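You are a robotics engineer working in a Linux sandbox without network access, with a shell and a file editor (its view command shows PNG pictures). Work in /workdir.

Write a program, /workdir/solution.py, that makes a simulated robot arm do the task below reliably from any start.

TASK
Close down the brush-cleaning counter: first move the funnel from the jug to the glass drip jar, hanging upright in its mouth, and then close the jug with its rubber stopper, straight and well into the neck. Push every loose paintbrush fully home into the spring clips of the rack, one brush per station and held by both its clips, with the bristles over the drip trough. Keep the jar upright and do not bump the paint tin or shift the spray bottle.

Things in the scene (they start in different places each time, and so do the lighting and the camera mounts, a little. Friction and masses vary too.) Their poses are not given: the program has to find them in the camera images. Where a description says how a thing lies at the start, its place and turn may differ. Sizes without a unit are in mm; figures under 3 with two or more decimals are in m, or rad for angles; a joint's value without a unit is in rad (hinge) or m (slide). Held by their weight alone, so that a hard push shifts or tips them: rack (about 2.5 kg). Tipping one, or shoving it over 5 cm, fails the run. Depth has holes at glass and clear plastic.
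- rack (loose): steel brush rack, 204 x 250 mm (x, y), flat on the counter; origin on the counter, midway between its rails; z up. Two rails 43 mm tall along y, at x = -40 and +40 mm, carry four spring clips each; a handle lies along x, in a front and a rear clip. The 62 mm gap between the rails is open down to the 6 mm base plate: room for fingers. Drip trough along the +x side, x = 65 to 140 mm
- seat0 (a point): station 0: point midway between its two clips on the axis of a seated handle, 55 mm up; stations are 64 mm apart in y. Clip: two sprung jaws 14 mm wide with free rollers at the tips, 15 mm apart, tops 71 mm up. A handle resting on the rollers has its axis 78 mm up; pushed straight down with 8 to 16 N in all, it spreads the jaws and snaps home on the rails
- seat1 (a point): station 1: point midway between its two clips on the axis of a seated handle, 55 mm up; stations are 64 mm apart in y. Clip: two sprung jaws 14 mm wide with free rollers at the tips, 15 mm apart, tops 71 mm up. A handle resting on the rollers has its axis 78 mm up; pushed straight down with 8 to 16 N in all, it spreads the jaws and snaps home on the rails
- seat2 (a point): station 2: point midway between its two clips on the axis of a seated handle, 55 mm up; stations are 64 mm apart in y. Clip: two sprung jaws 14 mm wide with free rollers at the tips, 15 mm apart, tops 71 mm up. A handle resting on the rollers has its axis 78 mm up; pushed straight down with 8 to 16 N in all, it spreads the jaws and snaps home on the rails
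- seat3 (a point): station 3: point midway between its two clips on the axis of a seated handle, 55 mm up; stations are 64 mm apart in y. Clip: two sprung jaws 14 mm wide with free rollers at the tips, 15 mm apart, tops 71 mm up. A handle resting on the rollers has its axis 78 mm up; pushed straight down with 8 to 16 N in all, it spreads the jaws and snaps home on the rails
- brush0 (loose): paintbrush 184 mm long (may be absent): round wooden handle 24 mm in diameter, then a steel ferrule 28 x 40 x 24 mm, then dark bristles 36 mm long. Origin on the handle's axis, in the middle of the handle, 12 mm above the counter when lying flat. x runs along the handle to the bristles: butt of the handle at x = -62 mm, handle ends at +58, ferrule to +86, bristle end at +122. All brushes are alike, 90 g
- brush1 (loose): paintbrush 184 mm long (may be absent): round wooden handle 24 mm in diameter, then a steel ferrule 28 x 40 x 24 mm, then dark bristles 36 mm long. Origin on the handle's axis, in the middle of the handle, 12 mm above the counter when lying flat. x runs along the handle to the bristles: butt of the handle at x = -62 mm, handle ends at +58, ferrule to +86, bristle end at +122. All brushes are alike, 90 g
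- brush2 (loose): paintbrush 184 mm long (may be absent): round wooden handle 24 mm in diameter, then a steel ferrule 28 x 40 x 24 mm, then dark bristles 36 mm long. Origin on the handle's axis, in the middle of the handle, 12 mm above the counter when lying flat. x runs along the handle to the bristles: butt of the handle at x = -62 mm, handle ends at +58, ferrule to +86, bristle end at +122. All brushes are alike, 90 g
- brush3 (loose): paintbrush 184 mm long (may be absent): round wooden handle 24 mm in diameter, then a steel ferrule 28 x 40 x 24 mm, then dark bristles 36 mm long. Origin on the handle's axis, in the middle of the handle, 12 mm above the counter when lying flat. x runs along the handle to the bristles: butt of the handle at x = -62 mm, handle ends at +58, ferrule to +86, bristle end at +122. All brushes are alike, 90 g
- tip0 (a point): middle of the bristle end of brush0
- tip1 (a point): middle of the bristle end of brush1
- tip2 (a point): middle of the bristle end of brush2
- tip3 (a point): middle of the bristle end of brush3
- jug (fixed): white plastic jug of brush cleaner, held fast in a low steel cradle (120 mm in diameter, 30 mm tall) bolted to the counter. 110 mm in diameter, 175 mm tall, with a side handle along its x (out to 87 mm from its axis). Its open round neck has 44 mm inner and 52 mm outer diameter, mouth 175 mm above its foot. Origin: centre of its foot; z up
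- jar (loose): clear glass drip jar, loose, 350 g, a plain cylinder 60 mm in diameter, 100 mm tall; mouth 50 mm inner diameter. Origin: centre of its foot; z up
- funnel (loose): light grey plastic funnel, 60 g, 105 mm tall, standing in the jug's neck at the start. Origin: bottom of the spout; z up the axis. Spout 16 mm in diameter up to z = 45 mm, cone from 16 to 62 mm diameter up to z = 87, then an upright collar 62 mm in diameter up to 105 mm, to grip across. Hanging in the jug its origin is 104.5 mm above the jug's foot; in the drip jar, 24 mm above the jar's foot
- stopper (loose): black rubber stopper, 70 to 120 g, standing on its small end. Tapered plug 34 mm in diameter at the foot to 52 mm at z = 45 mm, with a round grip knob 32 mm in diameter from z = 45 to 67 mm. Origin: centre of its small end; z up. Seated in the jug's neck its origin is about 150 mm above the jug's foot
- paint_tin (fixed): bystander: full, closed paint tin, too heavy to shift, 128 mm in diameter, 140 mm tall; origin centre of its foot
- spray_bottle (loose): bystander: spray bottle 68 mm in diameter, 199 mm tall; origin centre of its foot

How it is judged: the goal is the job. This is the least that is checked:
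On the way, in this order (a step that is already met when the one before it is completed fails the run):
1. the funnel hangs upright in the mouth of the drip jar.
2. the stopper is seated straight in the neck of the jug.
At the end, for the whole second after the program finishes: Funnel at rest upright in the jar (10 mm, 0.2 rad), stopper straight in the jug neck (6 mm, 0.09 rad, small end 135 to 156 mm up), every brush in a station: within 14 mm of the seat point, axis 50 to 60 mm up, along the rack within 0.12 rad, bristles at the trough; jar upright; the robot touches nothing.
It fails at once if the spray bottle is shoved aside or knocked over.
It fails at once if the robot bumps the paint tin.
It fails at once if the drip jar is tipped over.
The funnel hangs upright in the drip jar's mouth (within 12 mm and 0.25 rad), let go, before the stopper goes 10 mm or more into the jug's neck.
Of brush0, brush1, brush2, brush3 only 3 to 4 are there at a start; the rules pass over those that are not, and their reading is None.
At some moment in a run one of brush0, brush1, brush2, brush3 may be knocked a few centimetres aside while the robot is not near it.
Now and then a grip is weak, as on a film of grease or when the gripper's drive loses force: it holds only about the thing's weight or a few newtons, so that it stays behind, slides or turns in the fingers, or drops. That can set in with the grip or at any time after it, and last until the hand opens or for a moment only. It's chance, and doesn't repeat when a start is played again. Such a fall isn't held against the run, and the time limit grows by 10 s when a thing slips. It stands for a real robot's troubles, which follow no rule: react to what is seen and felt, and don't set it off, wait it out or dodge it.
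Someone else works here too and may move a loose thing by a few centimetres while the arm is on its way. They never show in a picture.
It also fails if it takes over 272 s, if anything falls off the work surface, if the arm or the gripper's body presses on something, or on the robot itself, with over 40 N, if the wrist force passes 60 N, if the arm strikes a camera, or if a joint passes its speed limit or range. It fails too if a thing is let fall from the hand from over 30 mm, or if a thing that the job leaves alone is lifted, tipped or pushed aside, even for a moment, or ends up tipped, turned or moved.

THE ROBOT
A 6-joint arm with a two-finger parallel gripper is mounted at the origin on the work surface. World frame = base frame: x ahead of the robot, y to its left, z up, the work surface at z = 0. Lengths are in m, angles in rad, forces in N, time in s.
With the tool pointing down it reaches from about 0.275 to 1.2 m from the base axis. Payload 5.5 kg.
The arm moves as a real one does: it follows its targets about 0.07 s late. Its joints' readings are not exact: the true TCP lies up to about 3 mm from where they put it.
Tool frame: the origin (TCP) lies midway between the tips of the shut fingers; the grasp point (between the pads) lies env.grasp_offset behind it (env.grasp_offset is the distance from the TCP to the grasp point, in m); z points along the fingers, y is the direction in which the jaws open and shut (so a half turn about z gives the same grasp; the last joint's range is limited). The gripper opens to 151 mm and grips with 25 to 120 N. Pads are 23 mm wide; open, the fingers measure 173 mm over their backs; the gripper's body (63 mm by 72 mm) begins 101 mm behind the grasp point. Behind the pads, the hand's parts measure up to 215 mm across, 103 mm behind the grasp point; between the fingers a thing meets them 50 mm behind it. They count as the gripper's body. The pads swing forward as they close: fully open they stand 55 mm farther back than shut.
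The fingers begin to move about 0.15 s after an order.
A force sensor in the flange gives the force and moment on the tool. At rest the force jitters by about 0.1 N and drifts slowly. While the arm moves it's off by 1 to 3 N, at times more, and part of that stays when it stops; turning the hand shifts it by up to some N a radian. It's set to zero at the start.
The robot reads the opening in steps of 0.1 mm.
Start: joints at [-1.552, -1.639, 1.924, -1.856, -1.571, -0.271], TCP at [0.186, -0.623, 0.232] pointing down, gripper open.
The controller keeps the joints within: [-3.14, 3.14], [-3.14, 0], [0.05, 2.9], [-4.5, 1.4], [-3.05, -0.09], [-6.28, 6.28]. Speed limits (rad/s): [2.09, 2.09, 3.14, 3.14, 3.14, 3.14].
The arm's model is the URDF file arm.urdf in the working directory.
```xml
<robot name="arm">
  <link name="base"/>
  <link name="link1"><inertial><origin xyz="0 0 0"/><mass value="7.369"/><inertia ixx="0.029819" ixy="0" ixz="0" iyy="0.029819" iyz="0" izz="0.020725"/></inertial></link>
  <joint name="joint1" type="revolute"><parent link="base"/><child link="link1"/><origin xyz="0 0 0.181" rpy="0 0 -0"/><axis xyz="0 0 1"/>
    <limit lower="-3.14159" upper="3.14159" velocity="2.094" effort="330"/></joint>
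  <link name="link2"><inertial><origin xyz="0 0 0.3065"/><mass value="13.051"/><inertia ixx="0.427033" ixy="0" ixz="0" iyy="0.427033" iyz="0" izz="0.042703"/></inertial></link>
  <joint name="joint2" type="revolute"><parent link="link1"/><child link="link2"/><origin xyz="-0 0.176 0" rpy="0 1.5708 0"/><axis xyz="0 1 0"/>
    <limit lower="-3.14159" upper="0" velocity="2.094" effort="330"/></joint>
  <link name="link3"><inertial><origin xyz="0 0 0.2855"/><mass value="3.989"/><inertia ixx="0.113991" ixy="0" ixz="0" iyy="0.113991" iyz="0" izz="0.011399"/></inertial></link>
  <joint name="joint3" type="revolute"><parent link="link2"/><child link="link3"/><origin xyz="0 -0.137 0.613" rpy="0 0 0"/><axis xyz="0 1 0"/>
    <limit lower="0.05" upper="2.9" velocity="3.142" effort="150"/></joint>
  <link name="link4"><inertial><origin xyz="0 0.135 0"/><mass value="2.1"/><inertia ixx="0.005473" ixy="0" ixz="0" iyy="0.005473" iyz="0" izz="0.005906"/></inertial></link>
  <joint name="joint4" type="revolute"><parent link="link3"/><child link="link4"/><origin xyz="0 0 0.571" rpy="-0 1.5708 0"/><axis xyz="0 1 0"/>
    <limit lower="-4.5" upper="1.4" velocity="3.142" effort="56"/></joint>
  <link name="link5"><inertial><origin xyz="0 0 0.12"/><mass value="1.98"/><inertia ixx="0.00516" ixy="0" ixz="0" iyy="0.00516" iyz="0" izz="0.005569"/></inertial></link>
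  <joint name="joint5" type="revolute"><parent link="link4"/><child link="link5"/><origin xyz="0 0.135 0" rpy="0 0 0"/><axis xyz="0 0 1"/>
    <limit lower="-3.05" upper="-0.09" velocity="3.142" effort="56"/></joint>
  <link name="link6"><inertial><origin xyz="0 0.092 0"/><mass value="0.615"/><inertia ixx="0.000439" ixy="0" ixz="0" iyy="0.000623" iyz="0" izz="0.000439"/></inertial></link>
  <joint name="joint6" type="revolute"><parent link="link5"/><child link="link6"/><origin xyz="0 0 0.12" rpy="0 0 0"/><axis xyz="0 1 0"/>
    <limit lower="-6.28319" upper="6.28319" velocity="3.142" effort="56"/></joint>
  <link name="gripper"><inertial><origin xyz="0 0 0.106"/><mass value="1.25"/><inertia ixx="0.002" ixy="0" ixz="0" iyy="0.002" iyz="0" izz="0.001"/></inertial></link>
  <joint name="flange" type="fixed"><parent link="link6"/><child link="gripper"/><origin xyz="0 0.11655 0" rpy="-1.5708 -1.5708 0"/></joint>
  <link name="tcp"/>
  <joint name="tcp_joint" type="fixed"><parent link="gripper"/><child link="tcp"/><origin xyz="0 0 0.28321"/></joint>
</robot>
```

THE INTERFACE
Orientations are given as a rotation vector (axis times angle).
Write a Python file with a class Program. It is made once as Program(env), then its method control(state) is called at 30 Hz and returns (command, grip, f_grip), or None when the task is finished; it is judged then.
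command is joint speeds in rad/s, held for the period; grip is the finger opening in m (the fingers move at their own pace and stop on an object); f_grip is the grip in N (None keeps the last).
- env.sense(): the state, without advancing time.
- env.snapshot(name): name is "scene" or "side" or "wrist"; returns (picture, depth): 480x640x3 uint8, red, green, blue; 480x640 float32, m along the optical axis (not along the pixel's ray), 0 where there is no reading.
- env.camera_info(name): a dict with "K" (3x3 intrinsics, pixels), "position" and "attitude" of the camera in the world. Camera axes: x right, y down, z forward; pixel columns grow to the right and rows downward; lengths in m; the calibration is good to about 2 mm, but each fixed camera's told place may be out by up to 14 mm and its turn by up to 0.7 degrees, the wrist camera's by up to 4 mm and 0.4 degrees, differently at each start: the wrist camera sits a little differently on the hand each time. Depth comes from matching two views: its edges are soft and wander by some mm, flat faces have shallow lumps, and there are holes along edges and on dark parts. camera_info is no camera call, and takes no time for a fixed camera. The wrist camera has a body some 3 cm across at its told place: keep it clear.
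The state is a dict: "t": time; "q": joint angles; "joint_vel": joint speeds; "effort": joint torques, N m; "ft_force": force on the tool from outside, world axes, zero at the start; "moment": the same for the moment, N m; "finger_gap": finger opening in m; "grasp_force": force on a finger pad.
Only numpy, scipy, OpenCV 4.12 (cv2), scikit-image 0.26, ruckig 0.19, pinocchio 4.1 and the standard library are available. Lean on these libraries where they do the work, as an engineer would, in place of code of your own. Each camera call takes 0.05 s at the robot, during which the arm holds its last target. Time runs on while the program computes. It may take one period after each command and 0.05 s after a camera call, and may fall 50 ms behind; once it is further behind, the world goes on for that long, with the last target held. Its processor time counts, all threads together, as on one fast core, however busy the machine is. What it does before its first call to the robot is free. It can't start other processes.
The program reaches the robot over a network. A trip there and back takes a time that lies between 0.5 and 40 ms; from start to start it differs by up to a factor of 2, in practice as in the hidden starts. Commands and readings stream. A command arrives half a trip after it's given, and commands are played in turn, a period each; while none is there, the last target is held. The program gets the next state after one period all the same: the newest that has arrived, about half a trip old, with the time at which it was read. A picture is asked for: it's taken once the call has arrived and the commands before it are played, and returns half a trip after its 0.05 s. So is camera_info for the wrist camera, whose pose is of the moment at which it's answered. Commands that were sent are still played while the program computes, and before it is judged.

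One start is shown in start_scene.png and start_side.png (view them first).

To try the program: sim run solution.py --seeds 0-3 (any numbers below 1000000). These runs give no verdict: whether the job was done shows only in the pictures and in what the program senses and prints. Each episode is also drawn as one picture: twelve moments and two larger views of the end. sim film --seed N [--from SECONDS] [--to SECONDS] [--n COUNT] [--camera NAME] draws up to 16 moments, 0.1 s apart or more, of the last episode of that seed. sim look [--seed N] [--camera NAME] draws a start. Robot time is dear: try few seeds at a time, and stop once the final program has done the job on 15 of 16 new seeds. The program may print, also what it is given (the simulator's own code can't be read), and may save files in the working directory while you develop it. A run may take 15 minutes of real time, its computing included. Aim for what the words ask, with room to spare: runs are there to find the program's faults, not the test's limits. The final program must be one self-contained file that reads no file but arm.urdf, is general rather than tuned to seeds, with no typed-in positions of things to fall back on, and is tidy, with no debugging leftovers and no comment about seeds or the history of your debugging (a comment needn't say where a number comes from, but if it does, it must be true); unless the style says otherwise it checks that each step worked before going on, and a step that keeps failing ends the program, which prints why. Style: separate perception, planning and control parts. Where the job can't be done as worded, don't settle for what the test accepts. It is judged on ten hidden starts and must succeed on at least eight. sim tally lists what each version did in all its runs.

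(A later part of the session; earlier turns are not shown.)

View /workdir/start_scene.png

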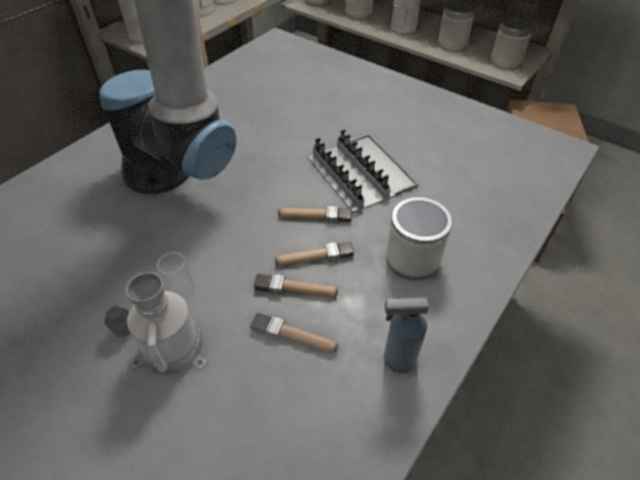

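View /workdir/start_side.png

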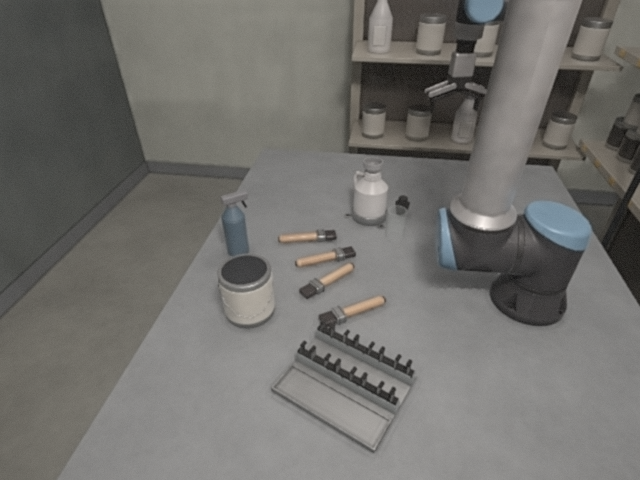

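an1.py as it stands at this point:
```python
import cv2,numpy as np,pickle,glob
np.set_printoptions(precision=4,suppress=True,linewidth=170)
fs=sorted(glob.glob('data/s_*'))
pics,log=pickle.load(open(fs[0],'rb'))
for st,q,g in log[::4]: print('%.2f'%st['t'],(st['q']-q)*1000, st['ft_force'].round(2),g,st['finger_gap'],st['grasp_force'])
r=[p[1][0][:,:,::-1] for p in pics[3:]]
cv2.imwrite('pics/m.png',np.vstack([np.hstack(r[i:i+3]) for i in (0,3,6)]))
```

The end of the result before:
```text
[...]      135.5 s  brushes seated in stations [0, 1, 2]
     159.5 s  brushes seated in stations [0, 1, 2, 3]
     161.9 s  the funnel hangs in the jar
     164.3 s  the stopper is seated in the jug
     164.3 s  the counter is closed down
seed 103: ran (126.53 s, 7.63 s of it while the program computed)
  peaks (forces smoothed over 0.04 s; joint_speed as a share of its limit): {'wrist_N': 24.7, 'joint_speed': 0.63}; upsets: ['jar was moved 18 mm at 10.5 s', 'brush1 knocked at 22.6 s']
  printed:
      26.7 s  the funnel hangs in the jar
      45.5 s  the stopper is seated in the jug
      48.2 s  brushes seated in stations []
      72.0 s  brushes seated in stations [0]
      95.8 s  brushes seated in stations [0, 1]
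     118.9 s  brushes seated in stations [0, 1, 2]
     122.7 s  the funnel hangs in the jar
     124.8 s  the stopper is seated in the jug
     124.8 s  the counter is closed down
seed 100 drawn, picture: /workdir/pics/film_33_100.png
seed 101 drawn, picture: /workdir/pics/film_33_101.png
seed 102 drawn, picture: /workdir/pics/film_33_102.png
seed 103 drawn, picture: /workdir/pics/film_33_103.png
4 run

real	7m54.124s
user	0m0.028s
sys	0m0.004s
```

```bash
cd /workdir; cat > ends.py <<'E'
import cv2,numpy as np,sys,glob,os
rows=[]
for s in sys.argv[1:]:
    f=max(glob.glob(f'pics/film_*_{s}.png'),key=os.path.getmtime);im=cv2.imread(f)
    up=lambda x:cv2.resize(x,(600,450),interpolation=cv2.INTER_CUBIC)
    rows.append(cv2.putText(np.hstack([up(im[:225,:300]),up(im[450:675,900:]),im[675:,600:]]),s,(10,440),0,1,(0,255,255),2))
cv2.imwrite('pics/m.png',np.vstack(rows))
E
python ends.py 100 101 102 103
```

View /workdir/pics/m.png

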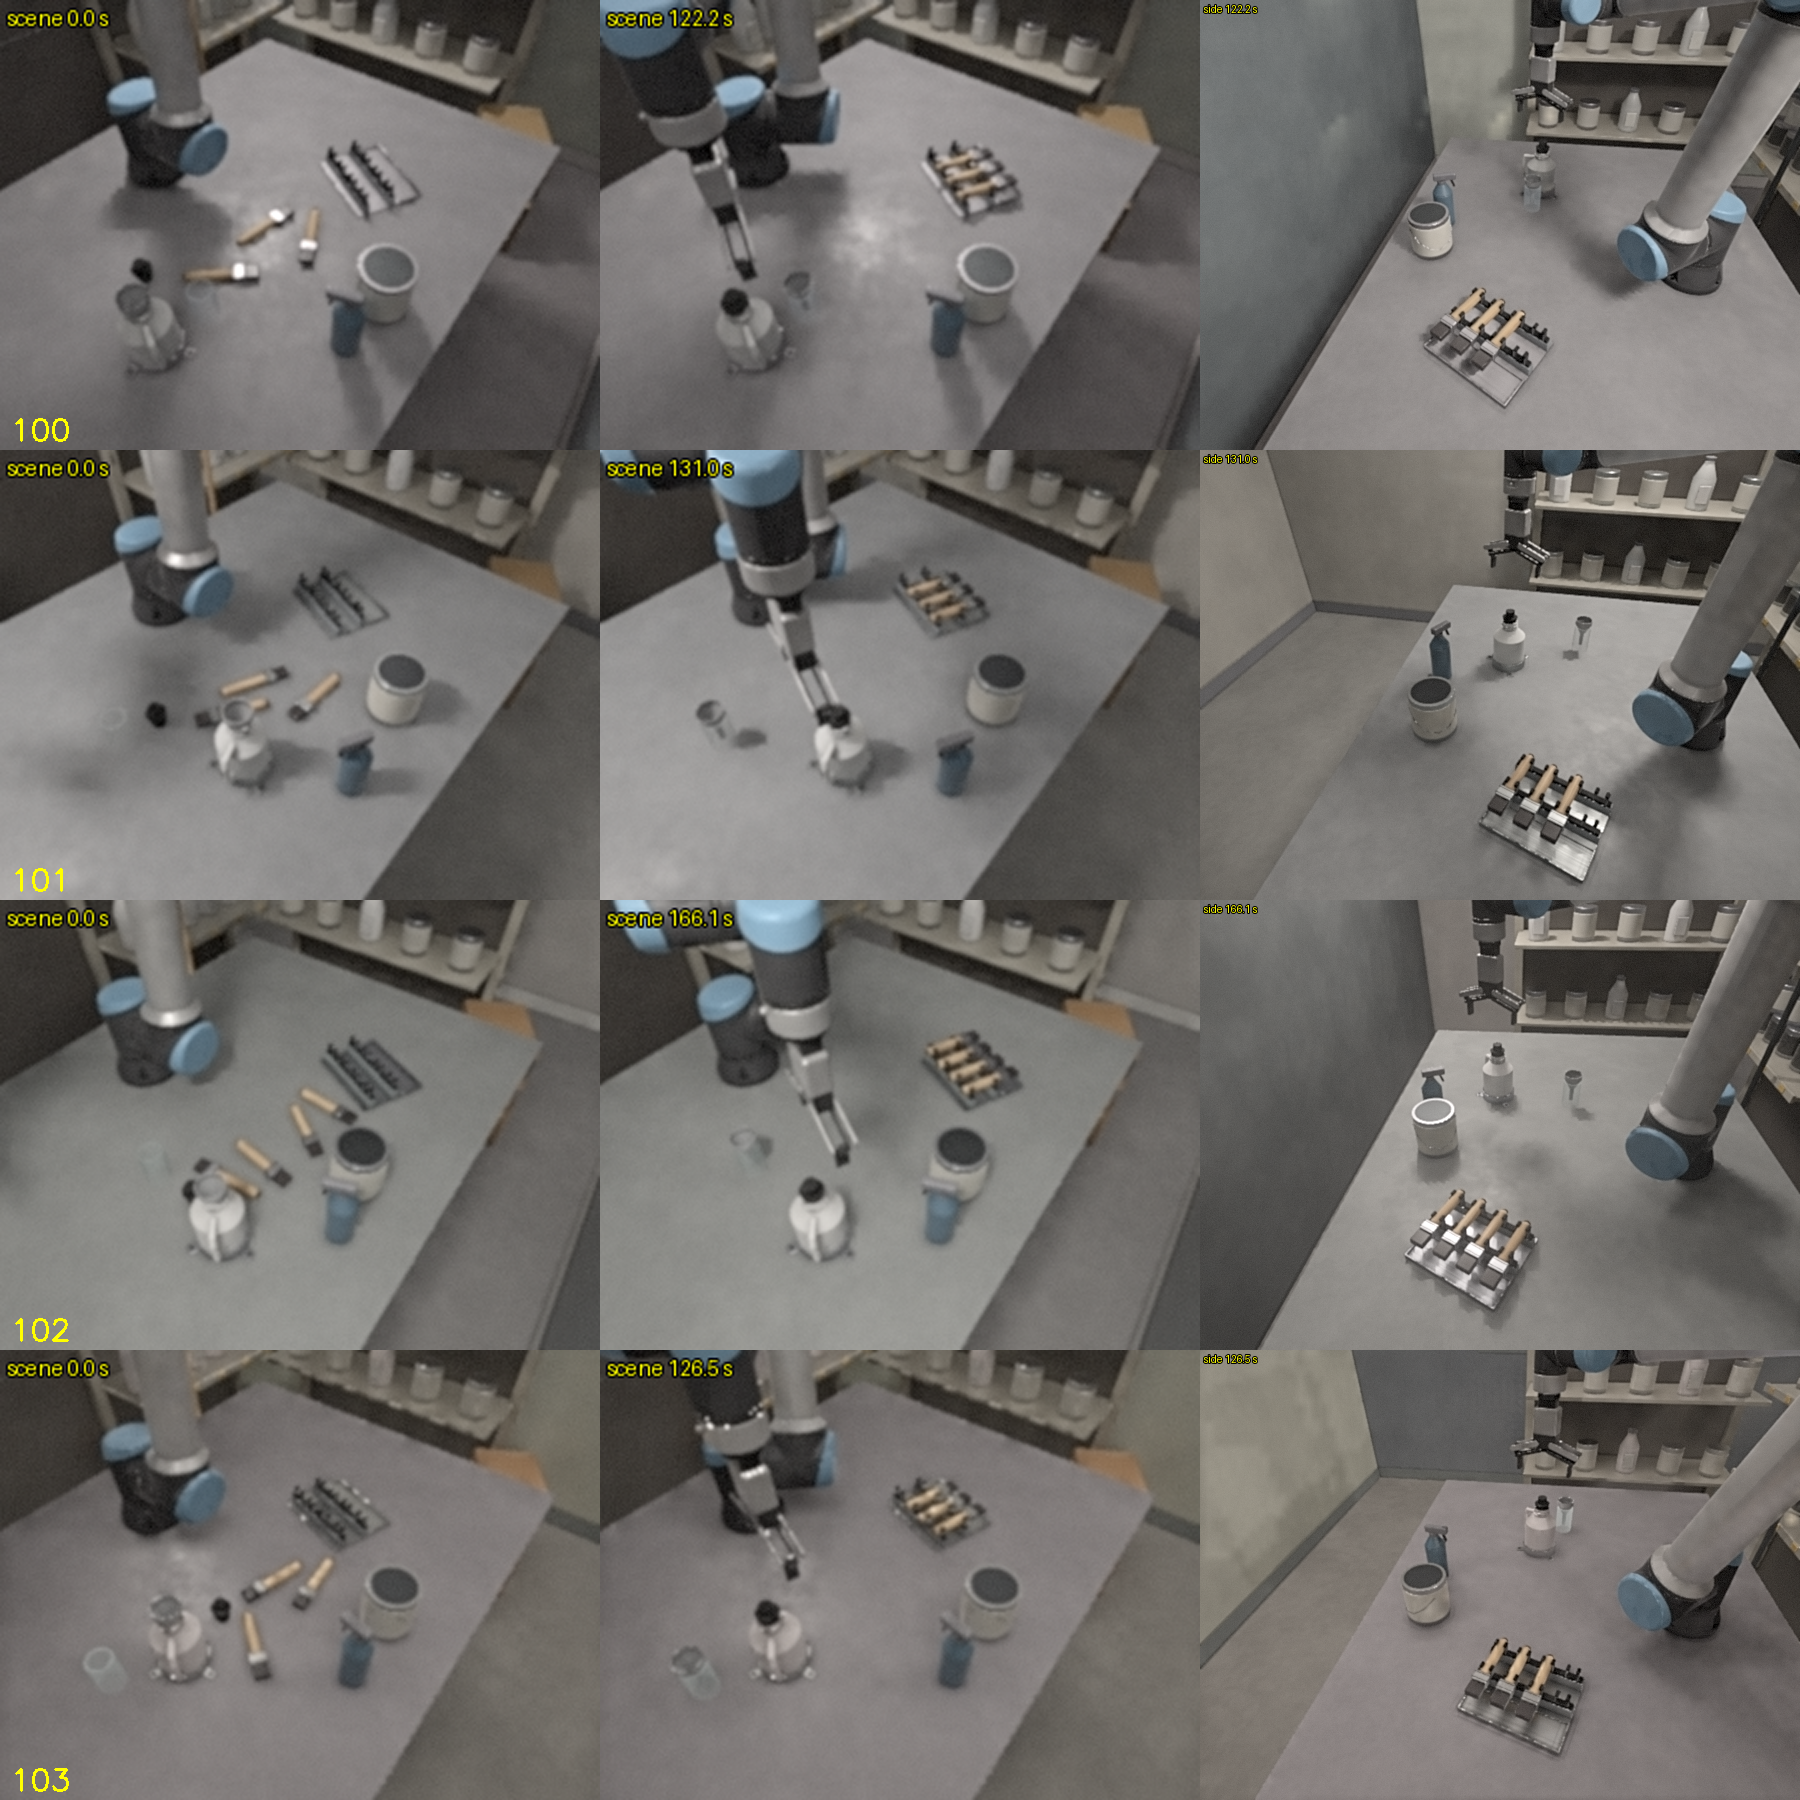

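```bash
cd /workdir; md5sum solution.py; (sim run solution.py --seeds 104-107; sim run solution.py --seeds 108-111) | grep -v "seated in stations\|printed:"
```

```text
295d20f32ddee05617a533cf975945ef  solution.py
seed 104: ran (154.6 s, 8.57 s of it while the program computed)
  peaks (forces smoothed over 0.04 s; joint_speed as a share of its limit): {'wrist_N': 25.19, 'joint_speed': 0.63}; upsets: ['brush0 knocked at 28.1 s']
      25.1 s  the funnel hangs in the jar
      44.0 s  the stopper is seated in the jug
      56.3 s  the grip on the brush did not take
     150.7 s  the funnel hangs in the jar
     152.7 s  the stopper is seated in the jug
     152.7 s  the counter is closed down
seed 105: ran (150.12 s, 8.67 s of it while the program computed)
  peaks (forces smoothed over 0.04 s; joint_speed as a share of its limit): {'wrist_N': 25.37, 'joint_speed': 0.63}; upsets: ['jar was moved 29 mm at 17.1 s', 'brush1 knocked at 28.2 s']
      26.2 s  the funnel hangs in the jar
      45.2 s  the stopper is seated in the jug
     146.3 s  the funnel hangs in the jar
     148.4 s  the stopper is seated in the jug
     148.4 s  the counter is closed down
seed 106: ran (123.86 s, 7.67 s of it while the program computed)
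  peaks (forces smoothed over 0.04 s; joint_speed as a share of its limit): {'wrist_N': 24.76, 'joint_speed': 0.63}; upsets: ['brush0 knocked at 43.6 s']
      25.0 s  the funnel hangs in the jar
      43.5 s  the stopper is seated in the jug
     119.8 s  the funnel hangs in the jar
     122.1 s  the stopper is seated in the jug
     122.1 s  the counter is closed down
seed 107: ran (129.67 s, 8.38 s of it while the program computed)
  peaks (forces smoothed over 0.04 s; joint_speed as a share of its limit): {'wrist_N': 25.14, 'joint_speed': 0.63}; upsets: ['brush2 knocked at 49.7 s']
      25.4 s  the funnel hangs in the jar
      46.0 s  the stopper is seated in the jug
     125.7 s  the funnel hangs in the jar
     127.9 s  the stopper is seated in the jug
     127.9 s  the counter is closed down
seed 104 drawn, picture: /workdir/pics/film_37_104.png
seed 105 drawn, picture: /workdir/pics/film_37_105.png
seed 106 drawn, picture: /workdir/pics/film_37_106.png
seed 107 drawn, picture: /workdir/pics/film_37_107.png
4 run
seed 108: ran (133.22 s, 8.12 s of it while the program computed)
  peaks (forces smoothed over 0.04 s; joint_speed as a share of its limit): {'wrist_N': 25.98, 'joint_speed': 0.63}; upsets: ['jar was moved 27 mm at 9.0 s', 'brush1 knocked at 52.2 s']
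      27.9 s  the funnel hangs in the jar
      46.6 s  the stopper is seated in the jug
      59.5 s  the grip on the brush did not take
     129.4 s  the funnel hangs in the jar
     131.4 s  the stopper is seated in the jug
     131.4 s  the counter is closed down
seed 109: ran (167.0 s, 10.14 s of it while the program computed)
  peaks (forces smoothed over 0.04 s; joint_speed as a share of its limit): {'wrist_N': 25.28, 'joint_speed': 0.63}
      25.1 s  the funnel hangs in the jar
      44.7 s  the stopper is seated in the jug
      57.1 s  the grip on the brush did not take
      63.2 s  the brush has slipped out of the fingers
     163.0 s  the funnel hangs in the jar
     165.1 s  the stopper is seated in the jug
     165.1 s  the counter is closed down
seed 110: ran (155.47 s, 10.35 s of it while the program computed)
  peaks (forces smoothed over 0.04 s; joint_speed as a share of its limit): {'wrist_N': 25.38, 'joint_speed': 0.63}; upsets: ['brush2 knocked at 47.3 s']
      25.4 s  the funnel hangs in the jar
      44.2 s  the stopper is seated in the jug
     151.6 s  the funnel hangs in the jar
     153.7 s  the stopper is seated in the jug
     153.7 s  the counter is closed down
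seed 111: ran (185.88 s, 10.6 s of it while the program computed)
  peaks (forces smoothed over 0.04 s; joint_speed as a share of its limit): {'wrist_N': 25.23, 'joint_speed': 0.63}; upsets: ['brush0 knocked at 12.4 s']
      25.1 s  the funnel hangs in the jar
      44.4 s  the stopper is seated in the jug
      58.7 s  the grip on the brush did not take
     137.8 s  laying the brush down to grip it afresh
     160.3 s  the grip on the brush did not take
     182.1 s  the funnel hangs in the jar
     184.1 s  the stopper is seated in the jug
     184.1 s  the counter is closed down
seed 108 drawn, picture: /workdir/pics/film_41_108.png
seed 109 drawn, picture: /workdir/pics/film_41_109.png
seed 110 drawn, picture: /workdir/pics/film_41_110.png
seed 111 drawn, picture: /workdir/pics/film_41_111.png
4 run
```

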